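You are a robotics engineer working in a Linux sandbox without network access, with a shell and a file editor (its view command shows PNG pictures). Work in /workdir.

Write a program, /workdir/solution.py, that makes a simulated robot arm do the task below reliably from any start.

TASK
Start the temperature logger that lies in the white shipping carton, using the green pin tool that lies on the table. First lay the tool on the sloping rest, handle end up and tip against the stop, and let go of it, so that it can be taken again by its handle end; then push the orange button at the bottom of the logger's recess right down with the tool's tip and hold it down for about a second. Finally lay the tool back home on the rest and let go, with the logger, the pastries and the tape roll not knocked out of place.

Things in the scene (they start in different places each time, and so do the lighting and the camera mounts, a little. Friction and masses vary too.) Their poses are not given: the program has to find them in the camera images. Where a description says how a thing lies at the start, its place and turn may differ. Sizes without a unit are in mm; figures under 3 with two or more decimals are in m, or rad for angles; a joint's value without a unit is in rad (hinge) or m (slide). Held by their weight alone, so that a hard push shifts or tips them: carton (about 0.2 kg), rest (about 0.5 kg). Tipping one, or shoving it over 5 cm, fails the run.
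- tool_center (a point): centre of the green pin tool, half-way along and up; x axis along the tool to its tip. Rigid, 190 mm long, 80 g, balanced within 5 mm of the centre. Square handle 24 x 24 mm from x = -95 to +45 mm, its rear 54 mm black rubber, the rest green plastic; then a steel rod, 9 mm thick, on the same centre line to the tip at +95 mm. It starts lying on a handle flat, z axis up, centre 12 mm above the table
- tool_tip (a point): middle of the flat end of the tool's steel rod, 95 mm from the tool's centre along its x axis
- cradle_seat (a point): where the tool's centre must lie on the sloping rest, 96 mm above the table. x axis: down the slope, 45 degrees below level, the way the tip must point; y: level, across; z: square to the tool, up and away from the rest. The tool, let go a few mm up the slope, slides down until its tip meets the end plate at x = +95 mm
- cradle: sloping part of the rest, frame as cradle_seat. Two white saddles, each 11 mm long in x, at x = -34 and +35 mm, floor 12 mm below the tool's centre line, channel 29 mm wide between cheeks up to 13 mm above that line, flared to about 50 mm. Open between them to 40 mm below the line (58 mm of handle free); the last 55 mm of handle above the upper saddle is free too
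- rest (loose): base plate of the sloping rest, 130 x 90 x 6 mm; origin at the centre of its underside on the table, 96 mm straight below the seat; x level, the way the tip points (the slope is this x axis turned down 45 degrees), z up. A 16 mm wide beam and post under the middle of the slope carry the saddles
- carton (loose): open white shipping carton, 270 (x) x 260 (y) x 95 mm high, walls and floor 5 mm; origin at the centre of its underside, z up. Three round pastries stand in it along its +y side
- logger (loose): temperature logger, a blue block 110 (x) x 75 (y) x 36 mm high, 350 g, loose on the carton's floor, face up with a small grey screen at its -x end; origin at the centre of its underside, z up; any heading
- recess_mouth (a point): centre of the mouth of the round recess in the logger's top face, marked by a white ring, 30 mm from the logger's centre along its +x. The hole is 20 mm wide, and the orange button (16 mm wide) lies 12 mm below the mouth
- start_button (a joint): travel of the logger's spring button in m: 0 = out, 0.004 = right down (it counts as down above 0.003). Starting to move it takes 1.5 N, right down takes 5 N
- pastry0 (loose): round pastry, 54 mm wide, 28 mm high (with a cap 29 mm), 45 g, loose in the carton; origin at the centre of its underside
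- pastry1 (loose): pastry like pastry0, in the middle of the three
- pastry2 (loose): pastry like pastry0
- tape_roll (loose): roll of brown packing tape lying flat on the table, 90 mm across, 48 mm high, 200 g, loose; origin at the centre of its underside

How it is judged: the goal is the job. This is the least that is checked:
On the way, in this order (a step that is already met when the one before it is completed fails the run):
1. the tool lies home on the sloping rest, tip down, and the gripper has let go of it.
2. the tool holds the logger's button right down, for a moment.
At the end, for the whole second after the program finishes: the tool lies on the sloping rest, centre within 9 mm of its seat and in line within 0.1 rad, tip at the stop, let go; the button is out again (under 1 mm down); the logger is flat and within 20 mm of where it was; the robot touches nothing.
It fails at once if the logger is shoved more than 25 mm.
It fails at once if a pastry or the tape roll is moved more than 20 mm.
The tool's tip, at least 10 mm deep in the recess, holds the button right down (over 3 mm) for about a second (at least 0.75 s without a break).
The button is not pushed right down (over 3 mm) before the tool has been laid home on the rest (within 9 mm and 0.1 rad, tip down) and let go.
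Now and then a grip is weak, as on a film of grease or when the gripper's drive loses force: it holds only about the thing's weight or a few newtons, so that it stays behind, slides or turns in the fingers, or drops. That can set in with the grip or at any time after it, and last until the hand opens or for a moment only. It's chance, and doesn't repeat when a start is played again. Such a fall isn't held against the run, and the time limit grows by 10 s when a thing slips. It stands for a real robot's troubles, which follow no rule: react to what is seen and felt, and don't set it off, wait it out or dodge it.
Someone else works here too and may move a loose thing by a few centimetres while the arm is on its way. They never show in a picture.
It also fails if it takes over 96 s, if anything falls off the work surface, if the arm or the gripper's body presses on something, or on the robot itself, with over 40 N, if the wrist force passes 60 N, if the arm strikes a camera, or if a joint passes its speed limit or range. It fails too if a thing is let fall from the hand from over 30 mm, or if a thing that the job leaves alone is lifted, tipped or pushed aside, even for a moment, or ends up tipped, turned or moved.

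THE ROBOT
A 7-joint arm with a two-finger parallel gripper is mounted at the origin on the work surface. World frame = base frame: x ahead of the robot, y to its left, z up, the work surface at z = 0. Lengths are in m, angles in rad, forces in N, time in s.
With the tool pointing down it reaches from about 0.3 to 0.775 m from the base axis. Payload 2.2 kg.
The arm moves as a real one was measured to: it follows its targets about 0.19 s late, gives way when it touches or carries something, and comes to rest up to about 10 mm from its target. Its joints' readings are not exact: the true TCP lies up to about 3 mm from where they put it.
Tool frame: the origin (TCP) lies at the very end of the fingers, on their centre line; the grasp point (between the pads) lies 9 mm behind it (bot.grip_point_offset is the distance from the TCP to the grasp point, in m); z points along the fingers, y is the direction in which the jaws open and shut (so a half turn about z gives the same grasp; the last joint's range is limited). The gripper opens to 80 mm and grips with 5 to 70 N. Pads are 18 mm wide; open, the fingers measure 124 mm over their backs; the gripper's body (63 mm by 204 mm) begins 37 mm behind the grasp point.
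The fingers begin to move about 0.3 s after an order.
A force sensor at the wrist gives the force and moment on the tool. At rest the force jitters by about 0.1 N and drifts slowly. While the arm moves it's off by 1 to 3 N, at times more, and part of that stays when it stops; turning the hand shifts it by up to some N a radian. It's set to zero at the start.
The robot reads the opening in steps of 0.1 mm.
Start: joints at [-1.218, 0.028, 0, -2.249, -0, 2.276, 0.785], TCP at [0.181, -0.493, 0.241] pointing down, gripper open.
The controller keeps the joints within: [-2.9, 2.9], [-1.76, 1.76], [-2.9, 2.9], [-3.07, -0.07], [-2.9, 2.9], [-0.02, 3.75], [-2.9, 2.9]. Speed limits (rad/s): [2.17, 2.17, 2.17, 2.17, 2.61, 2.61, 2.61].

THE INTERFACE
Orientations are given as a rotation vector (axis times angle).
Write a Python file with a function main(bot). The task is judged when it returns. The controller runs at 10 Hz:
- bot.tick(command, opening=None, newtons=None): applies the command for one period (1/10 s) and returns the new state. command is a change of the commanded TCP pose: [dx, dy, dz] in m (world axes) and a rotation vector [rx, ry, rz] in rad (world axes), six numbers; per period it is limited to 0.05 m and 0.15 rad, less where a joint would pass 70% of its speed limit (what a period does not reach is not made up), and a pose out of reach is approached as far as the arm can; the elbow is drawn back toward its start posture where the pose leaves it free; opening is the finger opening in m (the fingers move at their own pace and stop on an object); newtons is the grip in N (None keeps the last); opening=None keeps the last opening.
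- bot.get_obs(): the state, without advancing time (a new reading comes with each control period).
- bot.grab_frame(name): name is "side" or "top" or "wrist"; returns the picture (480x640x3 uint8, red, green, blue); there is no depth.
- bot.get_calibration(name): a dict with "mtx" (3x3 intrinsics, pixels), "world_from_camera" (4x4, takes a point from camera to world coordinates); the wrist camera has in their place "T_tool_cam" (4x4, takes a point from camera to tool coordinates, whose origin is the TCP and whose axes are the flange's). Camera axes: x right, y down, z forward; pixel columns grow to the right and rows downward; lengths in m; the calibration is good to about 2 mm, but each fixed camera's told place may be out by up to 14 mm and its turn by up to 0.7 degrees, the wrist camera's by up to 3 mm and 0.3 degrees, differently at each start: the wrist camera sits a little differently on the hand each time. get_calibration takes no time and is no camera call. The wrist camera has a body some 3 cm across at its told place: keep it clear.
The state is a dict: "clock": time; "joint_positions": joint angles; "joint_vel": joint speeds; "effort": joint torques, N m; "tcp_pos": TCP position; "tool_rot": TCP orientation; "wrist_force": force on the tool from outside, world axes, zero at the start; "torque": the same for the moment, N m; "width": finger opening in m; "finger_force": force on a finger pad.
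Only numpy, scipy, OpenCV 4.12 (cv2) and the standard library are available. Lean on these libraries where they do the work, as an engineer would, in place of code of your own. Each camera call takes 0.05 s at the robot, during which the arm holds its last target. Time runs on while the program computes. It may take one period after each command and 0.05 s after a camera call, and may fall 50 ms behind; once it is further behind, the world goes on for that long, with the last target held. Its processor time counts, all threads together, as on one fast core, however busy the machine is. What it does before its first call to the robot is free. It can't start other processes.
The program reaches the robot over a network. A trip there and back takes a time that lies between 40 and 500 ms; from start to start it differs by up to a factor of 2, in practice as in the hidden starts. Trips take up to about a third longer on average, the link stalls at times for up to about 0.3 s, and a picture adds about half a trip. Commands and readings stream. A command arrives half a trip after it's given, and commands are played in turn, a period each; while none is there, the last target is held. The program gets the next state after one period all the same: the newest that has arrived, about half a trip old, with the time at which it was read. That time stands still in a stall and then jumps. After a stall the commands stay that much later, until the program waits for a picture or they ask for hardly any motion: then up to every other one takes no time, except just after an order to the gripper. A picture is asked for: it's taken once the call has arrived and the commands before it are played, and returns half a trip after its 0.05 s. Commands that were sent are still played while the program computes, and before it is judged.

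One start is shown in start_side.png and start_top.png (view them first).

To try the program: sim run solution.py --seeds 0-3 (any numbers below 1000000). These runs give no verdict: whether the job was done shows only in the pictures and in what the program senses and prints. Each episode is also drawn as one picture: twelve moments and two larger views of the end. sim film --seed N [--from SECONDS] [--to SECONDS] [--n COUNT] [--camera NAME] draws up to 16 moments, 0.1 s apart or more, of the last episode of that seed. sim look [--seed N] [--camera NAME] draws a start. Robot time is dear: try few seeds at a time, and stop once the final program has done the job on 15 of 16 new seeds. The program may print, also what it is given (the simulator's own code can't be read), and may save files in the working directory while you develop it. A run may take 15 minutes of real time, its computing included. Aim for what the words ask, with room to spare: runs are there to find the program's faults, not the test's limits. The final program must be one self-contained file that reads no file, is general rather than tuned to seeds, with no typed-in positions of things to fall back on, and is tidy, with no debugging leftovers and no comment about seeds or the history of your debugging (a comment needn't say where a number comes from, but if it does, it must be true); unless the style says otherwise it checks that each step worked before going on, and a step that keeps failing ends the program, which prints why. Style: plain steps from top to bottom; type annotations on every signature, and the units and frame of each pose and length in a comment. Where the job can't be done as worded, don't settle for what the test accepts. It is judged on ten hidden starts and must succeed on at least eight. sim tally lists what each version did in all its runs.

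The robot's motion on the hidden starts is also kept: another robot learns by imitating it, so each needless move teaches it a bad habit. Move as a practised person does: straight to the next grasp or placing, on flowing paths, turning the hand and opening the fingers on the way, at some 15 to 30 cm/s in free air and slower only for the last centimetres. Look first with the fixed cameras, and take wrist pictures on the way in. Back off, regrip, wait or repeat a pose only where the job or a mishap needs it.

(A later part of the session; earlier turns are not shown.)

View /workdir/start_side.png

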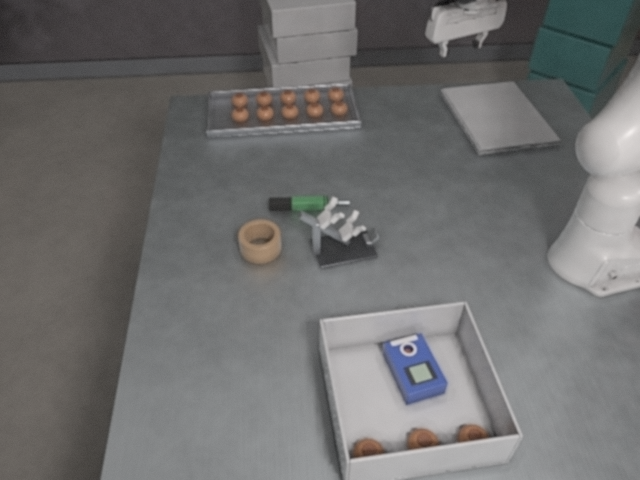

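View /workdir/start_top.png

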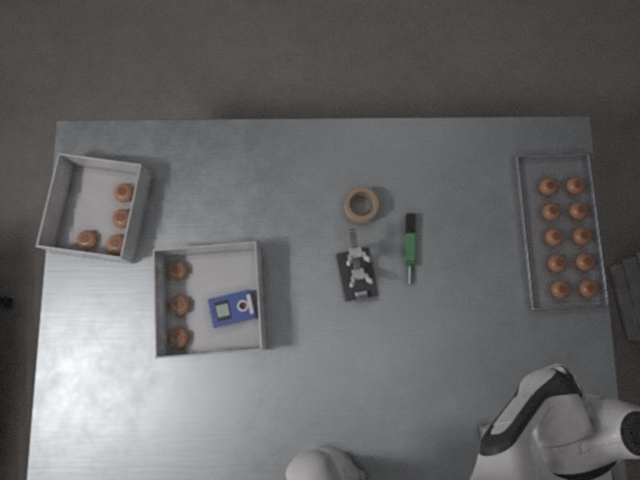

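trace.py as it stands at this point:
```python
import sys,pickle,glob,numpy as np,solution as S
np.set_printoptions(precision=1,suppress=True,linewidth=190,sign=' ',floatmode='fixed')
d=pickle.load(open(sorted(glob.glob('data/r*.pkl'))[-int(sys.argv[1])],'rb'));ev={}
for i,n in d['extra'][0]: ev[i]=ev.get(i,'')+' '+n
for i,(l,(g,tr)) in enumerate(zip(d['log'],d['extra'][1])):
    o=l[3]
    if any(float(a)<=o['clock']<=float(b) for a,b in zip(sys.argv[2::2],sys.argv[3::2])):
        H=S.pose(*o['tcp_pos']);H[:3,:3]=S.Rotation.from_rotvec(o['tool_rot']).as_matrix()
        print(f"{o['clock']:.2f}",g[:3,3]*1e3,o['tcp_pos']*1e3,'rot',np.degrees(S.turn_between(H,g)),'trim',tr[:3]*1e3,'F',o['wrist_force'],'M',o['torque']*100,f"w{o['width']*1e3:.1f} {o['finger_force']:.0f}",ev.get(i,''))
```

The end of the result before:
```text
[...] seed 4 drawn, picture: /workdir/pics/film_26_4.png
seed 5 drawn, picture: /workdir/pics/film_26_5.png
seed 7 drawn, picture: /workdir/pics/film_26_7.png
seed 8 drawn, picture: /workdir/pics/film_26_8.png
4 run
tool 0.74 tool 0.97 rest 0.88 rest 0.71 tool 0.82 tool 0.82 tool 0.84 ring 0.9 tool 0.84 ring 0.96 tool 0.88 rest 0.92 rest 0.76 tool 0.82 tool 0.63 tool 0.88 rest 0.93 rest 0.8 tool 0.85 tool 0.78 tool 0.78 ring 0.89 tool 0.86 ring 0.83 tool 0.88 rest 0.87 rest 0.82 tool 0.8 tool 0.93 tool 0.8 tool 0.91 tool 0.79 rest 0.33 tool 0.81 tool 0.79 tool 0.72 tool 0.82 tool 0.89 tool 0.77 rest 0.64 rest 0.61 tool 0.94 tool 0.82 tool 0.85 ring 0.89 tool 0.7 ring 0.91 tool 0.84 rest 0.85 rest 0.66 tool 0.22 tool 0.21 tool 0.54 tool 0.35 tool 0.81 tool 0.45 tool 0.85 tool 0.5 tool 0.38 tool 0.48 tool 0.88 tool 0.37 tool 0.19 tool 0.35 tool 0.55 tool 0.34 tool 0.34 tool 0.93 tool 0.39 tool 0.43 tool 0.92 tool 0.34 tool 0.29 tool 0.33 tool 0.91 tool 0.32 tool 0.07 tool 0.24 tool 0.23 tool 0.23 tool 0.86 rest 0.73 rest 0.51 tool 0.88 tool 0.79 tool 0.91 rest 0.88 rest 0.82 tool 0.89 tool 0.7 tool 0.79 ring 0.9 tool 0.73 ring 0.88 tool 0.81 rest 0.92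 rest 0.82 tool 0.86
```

```bash
cd /workdir; awk '/^seed 7: ran/,/^seed 8: ran/' o.txt | head -42 | cut -c1-150; python3 - <<'E'
import pickle,dbg,cv2,numpy as np
d=pickle.load(open('data/r1799218959.9.pkl','rb'));F=d['extra'][2]
W=[p for p in d['pics'] if p[0]=='wrist'];print([round(p[3]['clock'],1) for p in W])
keep=[W[i][1] for i in (0,1,3,4,6,15)]
dbg.sheet('pics/a.png',[f for f in F if any(np.array_equal(f[0],k) for k in keep)])
E
python3 trace.py 1 6.3 8.4 | cut -c1-170
```

View /workdir/pics/a.png

View /workdir/pics/film_26_7.png

```text
seed 7: ran (92.8 s, 3.13 s of it while the program computed)
  peaks (forces smoothed over 0.04 s; joint_speed as a share of its limit): {'wrist_N': 21.95, 'joint_speed': 0.7}
  printed:
    0.0 pick_up
       fit tool pos [ 548.9 -307.3   12.2] ypr [-155.     0.1    0.1] d [0.1 0.3 0.2] [0.  0.1 0.1] sup 0.93
      7.5 close_on err [-1.  -0.2 -0.7] [0.1 0.  0.2] F [0.  0.3 1.7] w 0.023738000000000002 ff 49.6 q [-0.69  0.92  0.34 -1.51 -0.71  1.92 -2.8 ]
    7.5 lay_on_rest
      !! 8.2 lay_on_rest: the tool slipped out of the fingers
    mishap at 8.2 s: the tool slipped out of the fingers
    8.2 recover
      9.0 open err [-1.1  4.   3.3] [ 1.8  1.  -0.3] F [ 0.2 -0.  -0.3] w 0.039468 ff 0.0 q [-0.74  0.73  0.41 -1.59 -0.69  1.82 -2.84]
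       fit tool pos [ 556.8 -316.5   11.2] ypr [-154.6   -0.     0.1] d [ 0.5  0.2 -0.8] [ 0.  -0.   0.1] sup 0.8
    10.1 pick_up
       fit tool pos [ 555.7 -314.2   11.3] ypr [-154.7    0.1    0. ] d [ 0.5  0.1 -0.7] [-0.   0.1  0. ] sup 0.91
      14.3 close_on err [-1.  -0.1  1.1] [-0.1  0.   0. ] F [-0.1 -0.6 -0.5] w 0.023738000000000002 ff 49.4 q [-0.79  0.99  0.48 -1.45 -0.83  1.85 -2.
    14.3 lay_on_rest
       fit tool pos [ 358.7 -164.6  173.9] ypr [167.8  45.6   2.6] d [-0.7  2.3  3.5] [0.6 2.  0.3] sup 0.79
       held [12.4 -2.5 -6.8] 58.1 tip [73.7 -3.3 37.8]
       fit rest pos [ 387.3 -166.3   -0.9] ypr [166.    0.2   0.1] d [-0.4  0.2 -0.9] [-3.   0.2  0.1] sup 0.33
      !! 17.1 lay_on_rest: the rest cannot be made out
    mishap at 17.1 s: the rest cannot be made out
    17.1 recover
    17.1 put_down
      23.4 settle err [ 1.   0.2 -3. ] [0.9 0.4 0.4] F [ 0.5  0.  -0.2] w 0.024024 ff 11.9 q [ 2.07 -1.08 -2.31 -1.56 -1.11  1.79 -2.64]
       seat offset [ -79.9   87.9 -185.5]
      24.0 open err [-8.9  9.3  3. ] [ 1.8 -3.1 -1.9] F [-4.6  2.9  7.4] w 0.034606000000000005 ff 3.5 q [ 2.14 -1.14 -2.32 -1.45 -1.14  1.71 -2.71]
      24.1 open err [-7.6  6.2  3. ] [ 1.8 -3.7 -2.1] F [-9.   9.4 14.8] w 0.044473 ff 7.7 q [ 2.14 -1.14 -2.32 -1.45 -1.14  1.7  -2.71]
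       fit tool pos [ 564.6 -315.8   13.2] ypr [-151.6    0.     0.1] d [0.5 0.4 1.2] [0.  0.  0.1] sup 0.81
    25.8 pick_up
       fit tool pos [ 562.6 -312.8   14.7] ypr [-150.9   -0.5    0.1] d [-17.9  -1.5   2.7] [-1.7 -0.5  0.1] sup 0.79
      31.8 close_on err [-4.1  2.3 -4. ] [ 1.8  1.1 -0.8] F [-0.7  0.3  0.3] w 0.023595 ff 50.0 q [ 2.13 -1.15 -2.28 -1.44 -1.21  1.66  0.44]
    31.8 lay_on_rest
       fit tool pos [ 377.8 -166.6  170.3] ypr [154.6  29.2 -17.5] d [-6. -2. -3.] [ 0.2 -2.   0. ] sup 0.72
       held [16.1  1.9  3.6] -62.1 tip [-68.   -1.6  40.1]
      !! 34.7 lay_on_rest: the rest is not in sight
    mishap at 34.7 s: the rest is not in sight
    34.7 recover
    34.7 put_down
      41.0 settle err [-0.9  1.2 -6.2] [-0.  -1.1  0.3] F [-1.3  0.1  6. ] w 0.023881 ff 12.0 q [-0.27  0.86 -0.18 -1.59 -0.23  2.12  0.07]
       seat offset [ -77.1   80.9 -194.2]
      41.5 open err [ 0.3 -1.1 -1.2] [-1.2 -1.2  0.5] F [-0.2 -0.1 -0.1] w 0.032318 ff 0.0 q [-0.28  0.86 -0.17 -1.58 -0.22  2.11  0.06]
      41.6 open err [ 2.4 -2.8  4.3] [-1.4 -1.6  0.5] F [-1.4 -0.2  0.1] w 0.0429 ff 0.2 q [-0.28  0.87 -0.17 -1.58 -0.22  2.11  0.06]
[5.0, 10.1, 11.8, 17.1, 25.8, 29.3, 34.7, 43.3, 47.0, 52.3, 56.8, 59.8, 62.9, 64.4, 71.0, 74.9, 76.3, 80.3, 84.8, 91.3]
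6.38 [ 538.5 -312.2   11.0] [ 546.1 -309.9   19.2] rot [-0.8 -0.1 -0.7] trim [ 1.6 -2.1 -2.6] F [-0.3 -0.2 -0.2] M [ 24.5 -69.7  -0.5] w60.1 0 
6.48 [ 537.9 -312.4    9.9] [ 543.4 -310.3   15.6] rot [-0.6 -0.1 -0.6] trim [ 1.1 -2.1 -2.3] F [-0.4 -0.0  0.7] M [ 24.8 -69.1   0.2] w60.1 0 
6.58 [ 537.7 -312.5    9.5] [ 541.6 -310.6   13.4] rot [-0.4 -0.1 -0.5] trim [ 0.6 -2.2 -2.0] F [-0.1 -0.2  0.1] M [ 25.6 -69.3   0.5] w60.1 0 
6.67 [ 537.7 -312.5    9.5] [ 540.4 -310.9   12.0] rot [-0.3 -0.1 -0.4] trim [ 0.3 -2.4 -1.8] F [ 0.4 -0.4  0.3] M [ 25.2 -70.1   0.6] w60.1 0  close_on
6.78 [ 537.7 -312.5    9.5] [ 539.5 -311.1   11.1] rot [-0.2 -0.1 -0.2] trim [ 0.0 -2.6 -1.6] F [ 0.1 -0.5  0.0] M [ 25.2 -69.5  -0.0] w60.1 0 
6.88 [ 537.7 -312.5    9.5] [ 539.2 -311.2   10.7] rot [-0.1 -0.1 -0.1] trim [-0.1 -2.9 -1.5] F [ 0.2 -0.4  0.0] M [ 26.0 -69.8   1.6] w60.1 0 
6.98 [ 537.7 -312.5    9.5] [ 539.2 -311.3   10.6] rot [ 0.0 -0.1  0.0] trim [-0.3 -3.1 -1.4] F [ 0.1 -0.3  0.5] M [ 26.3 -70.1  -0.2] w58.9 0 
7.08 [ 537.7 -312.5    9.5] [ 539.1 -311.5   10.6] rot [ 0.1 -0.0  0.1] trim [-0.6 -3.4 -1.6] F [-0.0 -0.4  0.2] M [ 25.5 -69.9   0.5] w50.8 0 
7.18 [ 537.7 -312.5    9.5] [ 539.1 -311.7   10.5] rot [ 0.1  0.0  0.1] trim [-1.0 -3.6 -1.8] F [ 0.3 -0.5  0.3] M [ 26.2 -69.6   1.0] w41.0 0 
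7.28 [ 537.7 -312.5    9.5] [ 538.9 -312.0   10.4] rot [ 0.1  0.0  0.2] trim [-1.0 -3.6 -1.8] F [ 0.2 -0.2  0.3] M [ 26.4 -69.8   0.6] w31.0 0 
7.38 [ 537.7 -312.5    9.5] [ 538.7 -312.3   10.3] rot [ 0.1  0.0  0.2] trim [-1.0 -3.6 -1.8] F [ 0.5  0.6  1.7] M [ 27.4 -62.4  -3.3] w23.7 50 
7.48 [ 537.7 -312.5    9.5] [ 538.7 -312.3   10.2] rot [ 0.1  0.0  0.2] trim [-1.0 -3.6 -1.8] F [ 0.0  0.3  1.7] M [ 26.1 -56.3  -3.6] w23.7 50 
7.58 [ 537.7 -312.5   11.1] [ 538.7 -312.3   10.2] rot [ 0.1  0.1  0.2] trim [-1.0 -3.6 -1.8] F [-0.1  0.1  1.0] M [ 24.5 -64.1  -2.1] w23.9 9  lay_on_rest
7.67 [ 537.7 -312.5   16.7] [ 538.7 -312.4   10.2] rot [ 0.1  0.1  0.2] trim [-1.2 -3.6 -2.0] F [ 0.0  0.1  0.9] M [ 25.6 -67.3  -1.6] w24.0 5 
7.78 [ 537.7 -312.5   28.5] [ 538.7 -312.4   10.2] rot [ 0.1  0.1  0.2] trim [-1.5 -3.7 -2.1] F [ 0.3  0.0 -0.0] M [ 27.4 -72.8  -0.5] w24.0 5 
7.88 [ 537.7 -312.5   46.4] [ 538.9 -312.8   11.0] rot [ 0.2  0.1  0.2] trim [-1.7 -3.7 -2.1] F [-0.3  0.5 -0.5] M [ 31.4 -73.9  -0.4] w24.0 5 
7.97 [ 537.7 -312.5   68.6] [ 540.0 -314.2   14.8] rot [ 0.4  0.4  0.2] trim [-2.0 -3.6 -2.1] F [-0.6 -0.3 -0.0] M [ 31.8 -74.0  -0.3] w24.0 5 
8.08 [ 537.7 -312.5   92.8] [ 542.8 -316.5   26.0] rot [ 0.8  1.0  0.2] trim [-2.6 -3.2 -2.1] F [-0.6  0.4 -1.1] M [ 33.2 -77.5  -0.7] w23.6 5 
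8.18 [ 537.7 -312.5  117.7] [ 544.7 -318.5   44.2] rot [ 1.3  1.3  0.2] trim [-3.2 -2.8 -2.1] F [-0.4  0.3 -2.0] M [ 30.5 -72.3   0.3] w6.6 0 
8.28 [ 537.7 -312.5  117.7] [ 545.8 -319.8   66.5] rot [ 1.7  1.4  0.1] trim [-3.2 -2.8 -2.1] F [ 0.5 -0.8 -0.9] M [ 29.3 -71.5   1.5] w1.0 0  recover open
8.38 [ 537.7 -312.5  117.7] [ 546.4 -320.1   95.1] rot [ 1.8  1.4  0.1] trim [-3.2 -2.8 -2.1] F [-0.3 -0.1 -0.5] M [ 26.8 -61.2  -0.0] w0.4 0
```

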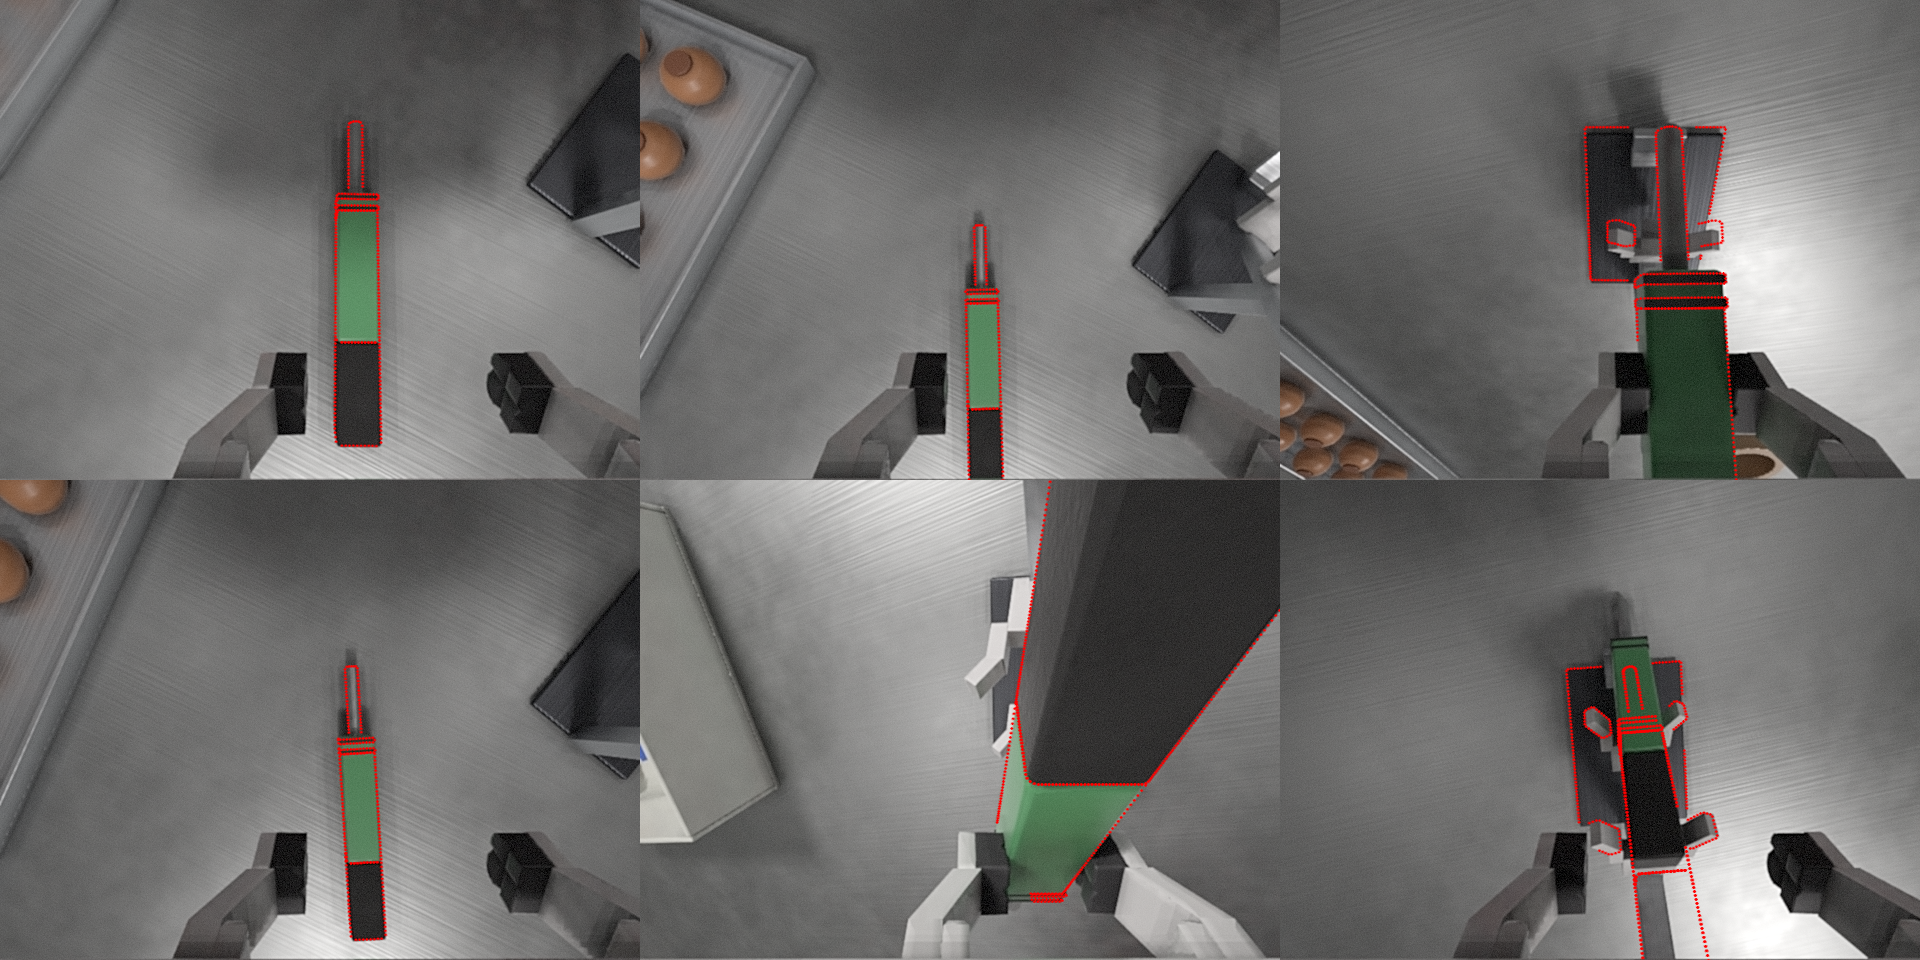

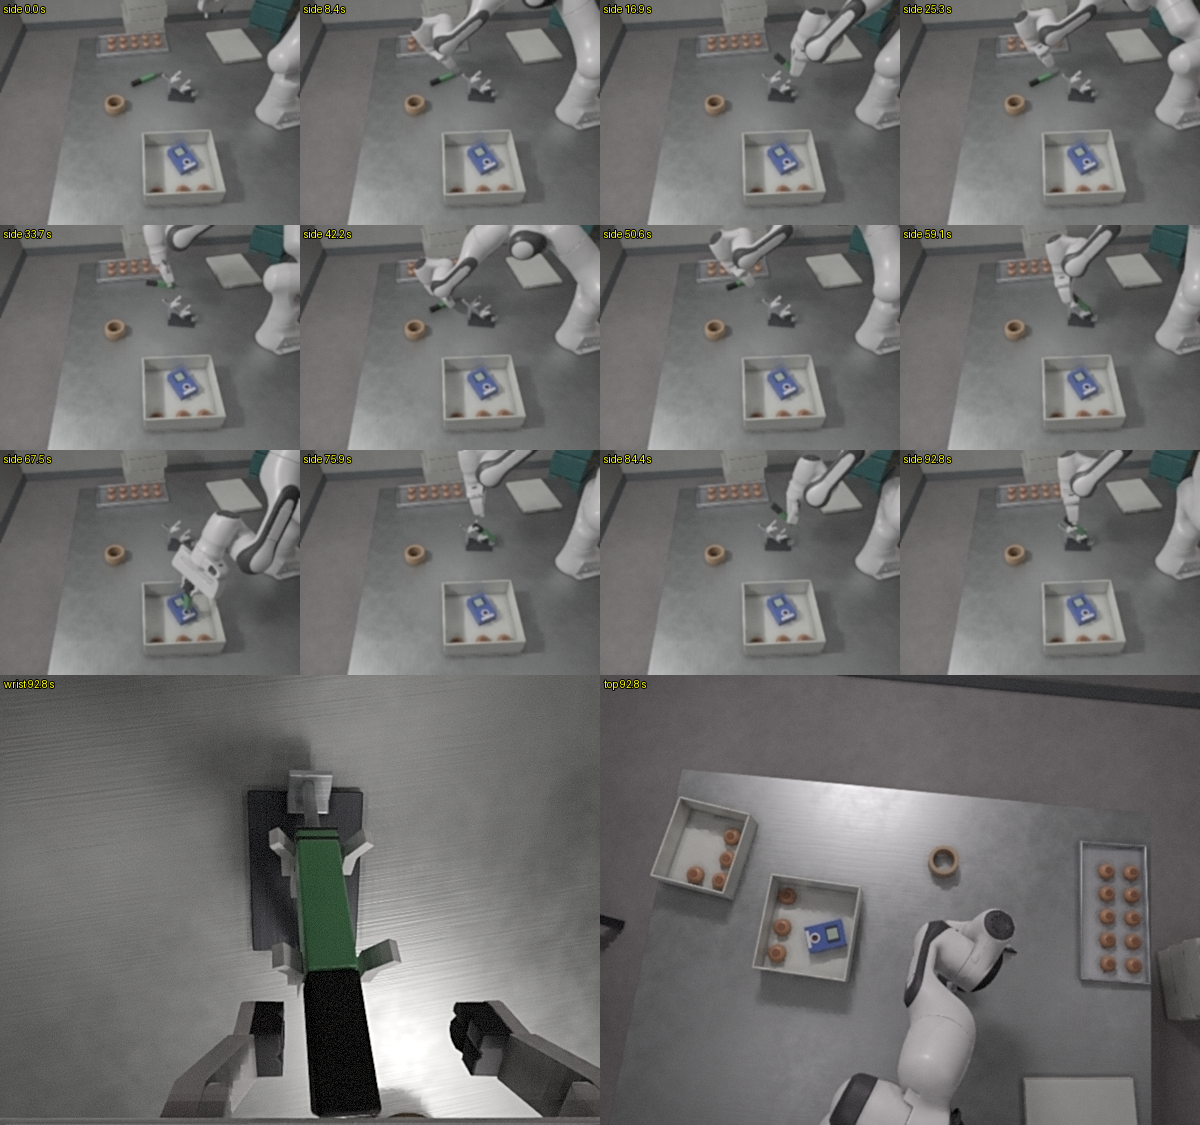

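```bash
cd /workdir; cat > an3.py <<'E'
import pickle,glob,sys,numpy as np,solution as S
np.set_printoptions(precision=1,suppress=True,linewidth=200,sign=' ',floatmode='fixed')
A=[];B=[]
for f in sorted(glob.glob('data/r*.pkl')):
    d=pickle.load(open(f,'rb'));ev=d['extra'][0]
    for k,(i,n) in enumerate(ev):
        if n=='press_button':
            j=[a for a,m in ev[k:] if m=='lay_on_rest'][0]
            av=lambda a,b,key:np.mean([l[3][key] for l in d['log'][a:b]],0)
            F=av(j-5,j-1,'wrist_force')-av(i+6,i+12,'wrist_force');M=av(j-5,j-1,'torque')-av(i+6,i+12,'torque');R=S.hand_pose(d['log'][j-2][3]['joint_positions'])[:3,:3]
            F,M=F@R,M@R;print('press',F,M*100,'axis z at x=85',((M[1]+.085*F[2])/F[0]*1e3).round())
for f,t in [('7792.2',11.5),('7792.2',29.1),('8159.5',29.2),('8765.1',31.9),('8764.4',32.2),('8764.0',11.5),('8959.9',54.2),('8959.9',72.7)]:
    d=pickle.load(open(glob.glob(f'data/r*{f}.pkl')[0],'rb'));T=np.array([l[3]['clock'] for l in d['log']]);i=np.searchsorted(T,t);print(f,t)
    H0=S.hand_pose(d['log'][i][3]['joint_positions']);R=(S.pose(yaw=S.heading(H0))@S.SEAT)[:3,:3]
    av=lambda a,b,key:np.mean([l[3][key] for l in d['log'][a:b]],0);F0=av(i-8,i-3,'wrist_force');M0=av(i-8,i-3,'torque')
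    for l in d['log'][i-3:i+8]:
        o=l[3];H=S.hand_pose(o['joint_positions']);print('   ',round(o['clock'],1),(H[:3,3]-H0[:3,3])@R*1e3,np.degrees(S.turn_between(H0,H))@R,'F',(o['wrist_force']-F0)@R,'M',(o['torque']-M0)@R*100,round(o['width']*1e3))
E
python3 an3.py; sim film --seed 7 --from 72.2 --to 73.7 --n 16 --camera wrist
```

View /workdir/pics/part_7_0.png

```text
press [-2.4 -1.4 -8.6] [35.8 -9.2 -9.1] axis z at x=85 339.0
press [ -3.3  -1.4 -10.2] [ 38.0 -31.3 -10.1] axis z at x=85 357.0
press [-2.5 -1.1 -9.0] [32.5 12.3 -9.1] axis z at x=85 254.0
press [ -2.3  -0.8 -10.0] [13.7  8.0 -3.7] axis z at x=85 333.0
press [-2.4 -0.6 -8.8] [ 8.9  0.0 -2.0] axis z at x=85 312.0
press [-1.8 -0.9 -8.6] [32.2  1.3 -8.2] axis z at x=85 407.0
press [-2.7 -0.1 -8.6] [ 4.9 -9.3 -2.2] axis z at x=85 306.0
press [-2.5 -0.4 -9.5] [ 5.1 10.2 -0.7] axis z at x=85 277.0
press [-1.7  0.3 -9.6] [-6.1 12.4  1.6] axis z at x=85 401.0
press [-2.4 -0.1 -9.0] [ 2.3 12.2 -0.4] axis z at x=85 272.0
press [-1.2  0.0 -8.2] [16.2 21.9 -3.6] axis z at x=85 407.0
7792.2 11.5
    11.2 [ 0.9 -1.4 10.0] [-0.0  0.2 -0.0] F [-0.1  0.3 -0.2] M [ 0.9  0.7 -0.3] 24
    11.3 [ 0.9 -0.7  6.4] [-0.0  0.1 -0.0] F [-0.0 -0.4 -0.2] M [ 0.9  1.0  0.3] 24
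    11.4 [ 0.5 -0.0  2.9] [-0.0  0.0 -0.0] F [ 0.1 -0.2  0.1] M [ 2.0  0.8  0.9] 24
    11.5 [ 0.0  0.0  0.0] [ 0.0  0.0  0.0] F [-0.5 -1.0  0.8] M [-9.4 -5.2 -3.4] 24
    11.6 [-0.5 -1.1 -2.4] [-0.0  0.0  0.0] F [-0.2 -0.6  0.6] M [-12.3  -6.6  -5.3] 24
    11.7 [-1.5 -1.7 -4.1] [ 0.0  0.2 -0.0] F [-0.8 -0.4  1.9] M [ 2.1 -3.7  0.4] 24
    11.8 [-2.5 -1.7 -5.2] [ 0.1  0.3 -0.0] F [-1.0  0.0  1.6] M [ 2.2 -6.9  1.5] 24
    11.9 [-3.2 -1.9 -6.2] [ 0.2  0.4 -0.1] F [-0.5  0.3  2.5] M [ 4.7 -5.0  2.0] 24
    12.0 [-3.8 -2.0 -7.1] [ 0.3  0.5 -0.1] F [-0.5 -0.3  2.8] M [ 3.7 -5.0  1.2] 24
    12.1 [-4.2 -2.3 -8.4] [ 0.3  0.6 -0.1] F [-0.7  0.2  2.6] M [ 4.3 -4.6  2.4] 24
    12.2 [-4.2 -2.6 -9.6] [ 0.3  0.6 -0.1] F [-0.7 -0.2  2.7] M [ 4.3 -4.6  1.9] 24
7792.2 29.1
    28.9 [ 0.5 -0.4  8.5] [ 0.1 -0.1  0.0] F [ 0.6 -0.0 -0.5] M [-0.6  0.1  1.4] 23
    29.0 [ 0.6 -0.0  4.3] [ 0.1 -0.1  0.1] F [ 0.7 -0.5  0.1] M [ 0.6 -1.6  1.7] 23
    29.1 [ 0.5  0.1  1.5] [ 0.1 -0.0  0.0] F [-0.1 -0.9  2.1] M [ -2.5 -56.5  -8.5] 23
    29.2 [ 0.0  0.0  0.0] [ 0.0  0.0  0.0] F [-0.3  0.2  2.6] M [  2.8 -67.3   2.7] 23
    29.3 [-0.9  0.1 -0.9] [-0.0  0.1 -0.1] F [-0.4  0.2  2.8] M [  2.5 -68.1   4.5] 23
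    29.4 [-1.6  0.0 -1.9] [-0.1  0.2 -0.1] F [-0.0 -0.3  2.3] M [  1.5 -46.3   2.3] 23
    29.5 [-2.1 -0.2 -3.2] [-0.1  0.4 -0.1] F [-0.8 -0.0  2.6] M [  2.6 -43.8   1.4] 23
    29.6 [-2.3 -0.3 -3.9] [-0.2  0.6 -0.2] F [-0.6 -0.3  2.2] M [  2.4 -44.7   0.4] 23
    29.7 [-2.4 -0.3 -4.4] [-0.2  0.7 -0.2] F [-0.2 -0.1  2.2] M [  3.5 -45.4   2.2] 23
    29.8 [-2.5 -0.4 -4.9] [-0.2  0.8 -0.2] F [-0.6  0.3  2.4] M [  3.2 -46.0   2.5] 23
    29.9 [-2.3 -0.5 -5.5] [-0.3  0.8 -0.3] F [-0.4 -0.4  2.6] M [  2.4 -45.4   3.4] 23
8159.5 29.2
    29.0 [ 1.6  2.0  8.2] [ 0.2 -0.4  0.7] F [-0.4 -0.6 -0.4] M [ -4.6 -15.9 -11.4] 23
    29.1 [ 1.1  1.5  5.9] [ 0.1 -0.3  0.6] F [-0.4 -0.7  0.1] M [ -4.0 -17.1 -12.2] 23
    29.2 [ 0.6  0.8  3.0] [ 0.1 -0.2  0.3] F [-0.0 -0.3  0.0] M [ -5.4 -19.9 -14.0] 23
    29.3 [ 0.0  0.0  0.0] [ 0.0  0.0  0.0] F [ 0.6 -0.5  0.3] M [ -6.5 -17.7 -15.2] 23
    29.4 [-0.7 -0.2 -2.1] [-0.0  0.2 -0.3] F [-0.8 -0.0  1.6] M [  3.1 -43.4   1.9] 23
    29.5 [-1.8  0.1 -3.0] [ 0.0  0.4 -0.6] F [-0.5 -0.4  0.7] M [  3.1 -37.7   1.9] 23
    29.6 [-2.6  0.3 -3.7] [ 0.1  0.6 -0.9] F [-0.3 -0.5  1.8] M [  5.2 -44.5   4.0] 23
    29.7 [-3.2  0.4 -4.3] [ 0.1  0.9 -1.2] F [-0.3 -0.2  1.4] M [  7.2 -47.4   6.6] 23
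    29.8 [-3.6  0.4 -4.8] [ 0.1  1.0 -1.3] F [-0.9 -0.7  2.1] M [  7.0 -51.6   5.8] 23
    29.9 [-4.0  0.3 -5.4] [ 0.0  1.2 -1.4] F [-0.9 -0.2  1.8] M [  6.6 -50.9   5.7] 23
    30.0 [-4.0  0.2 -6.4] [-0.0  1.3 -1.5] F [-1.2 -0.5  1.6] M [  7.5 -51.0   7.5] 23
8765.1 31.9
    31.7 [-2.5 -0.9  5.7] [-0.3  0.2  0.2] F [ 0.5  0.3 -0.7] M [-1.1  2.4 -1.3] 24
    31.8 [-1.9 -0.6  2.1] [-0.1  0.2  0.2] F [-0.2 -0.3  0.8] M [ -9.2 -19.3 -27.2] 24
    31.9 [-0.8 -0.5  0.6] [-0.1  0.0  0.1] F [-0.9 -0.2  3.0] M [  0.5 -50.2  -5.8] 24
    32.0 [ 0.0  0.0  0.0] [ 0.0  0.0  0.0] F [-0.6 -0.9  2.7] M [ -2.6 -50.2 -13.3] 24
    32.1 [ 0.2  0.3 -0.3] [ 0.0  0.0 -0.0] F [-0.6 -0.8  2.7] M [ -4.1 -50.4 -14.6] 24
    32.2 [ 0.0  0.5 -0.5] [ 0.0  0.1 -0.1] F [-0.9 -0.7  3.0] M [ -2.7 -52.1 -12.7] 24
    32.3 [-0.2  0.6 -0.7] [ 0.1  0.2 -0.1] F [-0.6 -0.5  3.2] M [ -1.9 -53.6 -11.4] 24
    32.4 [-0.5  0.8 -1.0] [ 0.1  0.3 -0.0] F [-0.8 -0.5  2.7] M [ -0.4 -49.3  -8.2] 24
    32.5 [-0.6  0.9 -1.0] [ 0.1  0.3 -0.1] F [-0.3 -0.9  2.7] M [ -3.4 -45.6 -13.0] 24
    32.6 [-0.8  1.1 -1.0] [ 0.1  0.4 -0.1] F [-0.1 -0.8  1.9] M [ -6.7 -32.7 -17.5] 24
    32.7 [-0.7  1.1 -1.0] [ 0.1  0.4 -0.1] F [-0.1 -0.8  1.8] M [ -7.6 -31.5 -19.4] 24
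8764.4 32.2
    32.0 [-2.0 -1.0  7.1] [-0.4  0.1  0.3] F [-0.6 -0.0 -0.0] M [-0.3  1.8 -1.7] 24
    32.1 [-1.9 -0.8  4.1] [-0.3  0.1  0.3] F [-0.2 -0.2  0.4] M [ 0.1  1.8 -1.8] 24
    32.2 [-1.1 -0.3  1.4] [-0.1  0.1  0.2] F [-0.1 -0.3  1.1] M [ -5.5 -13.8 -16.9] 24
    32.3 [ 0.0  0.0  0.0] [ 0.0  0.0  0.0] F [-0.3 -0.4  2.0] M [ -3.9 -44.5 -14.2] 24
    32.4 [ 0.4  0.4 -0.3] [ 0.1 -0.0 -0.1] F [-0.6 -1.1  2.3] M [ -7.4 -43.8 -17.7] 24
    32.5 [ 0.1  0.8 -0.4] [ 0.1  0.1 -0.2] F [-0.3 -1.1  1.9] M [ -5.2 -39.8 -11.7] 24
    32.6 [-0.1  1.1 -0.4] [ 0.2  0.1 -0.3] F [-0.1 -0.6  2.2] M [ -4.8 -38.4  -9.5] 24
    32.7 [-0.3  1.3 -0.6] [ 0.2  0.2 -0.4] F [-0.3 -0.9  2.0] M [ -4.9 -41.7  -8.4] 24
    32.7 [-0.3  1.3 -0.6] [ 0.2  0.2 -0.4] F [-0.3 -0.9  2.0] M [ -4.9 -41.7  -8.4] 24
    32.9 [-1.2  2.5 -0.5] [ 0.3  0.3 -0.4] F [-0.2 -0.6  1.3] M [ -3.0 -20.8 -10.2] 24
    33.0 [-1.4  2.7 -0.5] [ 0.3  0.4 -0.5] F [ 0.2 -0.7  1.5] M [ -4.5 -18.5 -12.8] 24
8764.0 11.5
    11.2 [-1.7 -2.1  9.3] [-0.1  0.3  0.3] F [-0.9  0.2  0.7] M [ 0.3  5.1 -0.0] 24
    11.3 [-2.1 -1.4  5.1] [-0.0  0.3  0.2] F [ 0.3  0.4  0.3] M [ 1.0  6.3  0.6] 24
    11.4 [-1.3 -0.4  2.0] [ 0.0  0.1  0.1] F [-0.7  0.4  0.1] M [ 3.0  5.2  1.0] 24
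    11.5 [ 0.0  0.0  0.0] [ 0.0  0.0  0.0] F [-0.5 -0.1  1.7] M [ 4.2  3.0  1.9] 24
    11.6 [ 1.1  0.1 -1.1] [-0.0 -0.1 -0.1] F [-0.9  0.2  2.1] M [ 2.6  1.8  0.5] 24
    11.7 [ 1.8 -0.1 -1.6] [-0.1 -0.1 -0.3] F [-0.6 -0.0  2.3] M [ 4.5  0.9  1.2] 24
    11.8 [ 2.2 -0.3 -1.8] [-0.1 -0.1 -0.4] F [-0.4  0.3  2.3] M [ 6.1  1.3  1.9] 24
    11.9 [ 2.4 -0.6 -2.1] [-0.2 -0.1 -0.5] F [-0.4 -0.0  1.7] M [ 1.3 -4.2  0.5] 24
    12.0 [ 2.0 -0.5 -2.2] [-0.2 -0.0 -0.5] F [-0.0  0.3  0.8] M [ 1.9 -5.0  1.6] 24
    12.1 [ 1.8 -0.5 -2.2] [-0.2 -0.0 -0.5] F [-0.2  0.2  1.1] M [ 3.2 -6.4  1.0] 24
    12.2 [ 1.1 -0.4 -2.0] [-0.2  0.1 -0.5] F [ 0.0  0.5  0.5] M [ 2.1  1.8  1.4] 24
8959.9 54.2
    53.9 [-3.8 -2.5 10.4] [ 1.1  0.9 -0.4] F [-0.6 -0.1 -0.2] M [ 1.3  5.6  1.8] 24
    54.0 [-2.7 -1.4  6.5] [ 0.7  0.6 -0.3] F [-0.4 -0.5  0.0] M [ 2.5  4.2  3.2] 24
    54.1 [-1.2 -0.6  2.9] [ 0.3  0.2 -0.1] F [-0.1  0.4 -0.1] M [ 2.9  5.5  4.2] 24
    54.2 [ 0.0  0.0  0.0] [ 0.0  0.0  0.0] F [-0.3 -0.1  0.2] M [ 2.9  5.3  3.1] 24
    54.3 [ 0.8  0.4 -2.6] [-0.3 -0.2  0.2] F [ 0.3  0.4 -0.5] M [ 3.6  6.9  4.0] 24
    54.4 [ 1.1  0.6 -4.3] [-0.5 -0.3  0.3] F [ 0.0 -0.3 -0.5] M [ 4.2  7.0  4.5] 24
    54.5 [ 1.2  0.7 -5.0] [-0.6 -0.3  0.4] F [-0.3  0.2  2.7] M [-5.1 -0.7  1.5] 24
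    54.6 [ 1.0  1.0 -5.1] [-0.7 -0.3  0.5] F [-0.5 -0.2  2.3] M [-8.6  0.9 -0.5] 24
    54.7 [ 1.2  1.2 -5.2] [-0.7 -0.3  0.5] F [-0.7 -0.0  3.1] M [-11.2   0.4  -2.5] 24
    54.8 [ 1.5  1.4 -5.4] [-0.7 -0.4  0.6] F [-0.9 -0.0  2.8] M [-10.9   4.3  -5.3] 24
    54.8 [ 1.5  1.4 -5.4] [-0.7 -0.4  0.6] F [-0.9 -0.0  2.8] M [-10.9   4.3  -5.3] 24
8959.9 72.7
    72.5 [-2.3  0.3  6.3] [-0.1 -1.5 -0.3] F [-0.1  0.7  0.2] M [-0.6 -5.1 -0.5] 23
    72.6 [-2.2  0.4  4.0] [-0.1 -1.1 -0.2] F [-0.9 -0.4  4.3] M [ -4.1 -82.3  -4.5] 23
    72.7 [-1.8  0.3  2.0] [-0.0 -0.5 -0.1] F [-1.5 -0.6  4.1] M [ -2.5 -73.6  -2.0] 23
    72.8 [ 0.0  0.0  0.0] [ 0.0  0.0  0.0] F [-0.7 -0.6  2.9] M [ -0.6 -63.7   0.2] 23
    72.9 [ 2.4 -0.5 -1.5] [ 0.0  0.4  0.1] F [-1.4  0.0  3.4] M [  1.8 -78.3  10.2] 23
    73.0 [ 4.5 -0.9 -2.3] [-0.0  0.5  0.2] F [-1.6 -0.7  4.0] M [ -1.2 -73.9   2.2] 23
    73.1 [ 6.2 -1.1 -2.7] [-0.1  0.6  0.4] F [-0.7 -0.4  3.6] M [ -3.4 -68.6  -2.4] 23
    73.2 [ 7.1 -1.6 -3.3] [-0.1  0.7  0.7] F [-0.4 -0.7  1.4] M [ -7.5 -28.6  -9.7] 23
    73.3 [ 7.9 -2.1 -4.1] [ 0.0  0.7  0.9] F [-0.5 -0.5  1.5] M [ -4.5 -37.8  -7.3] 23
    73.4 [ 9.2 -2.4 -4.6] [ 0.3  0.5  1.2] F [-0.3 -0.5  1.6] M [ -5.6 -43.0  -7.1] 23
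    73.5 [ 9.8 -2.7 -5.0] [ 0.4  0.4  1.3] F [-0.5 -0.5  1.9] M [ -5.3 -43.9  -6.1] 23
picture: /workdir/pics/part_1_7.png
```

```text
The path /workdir/pics/part_7_0.png does not exist. Please provide a valid path.
```

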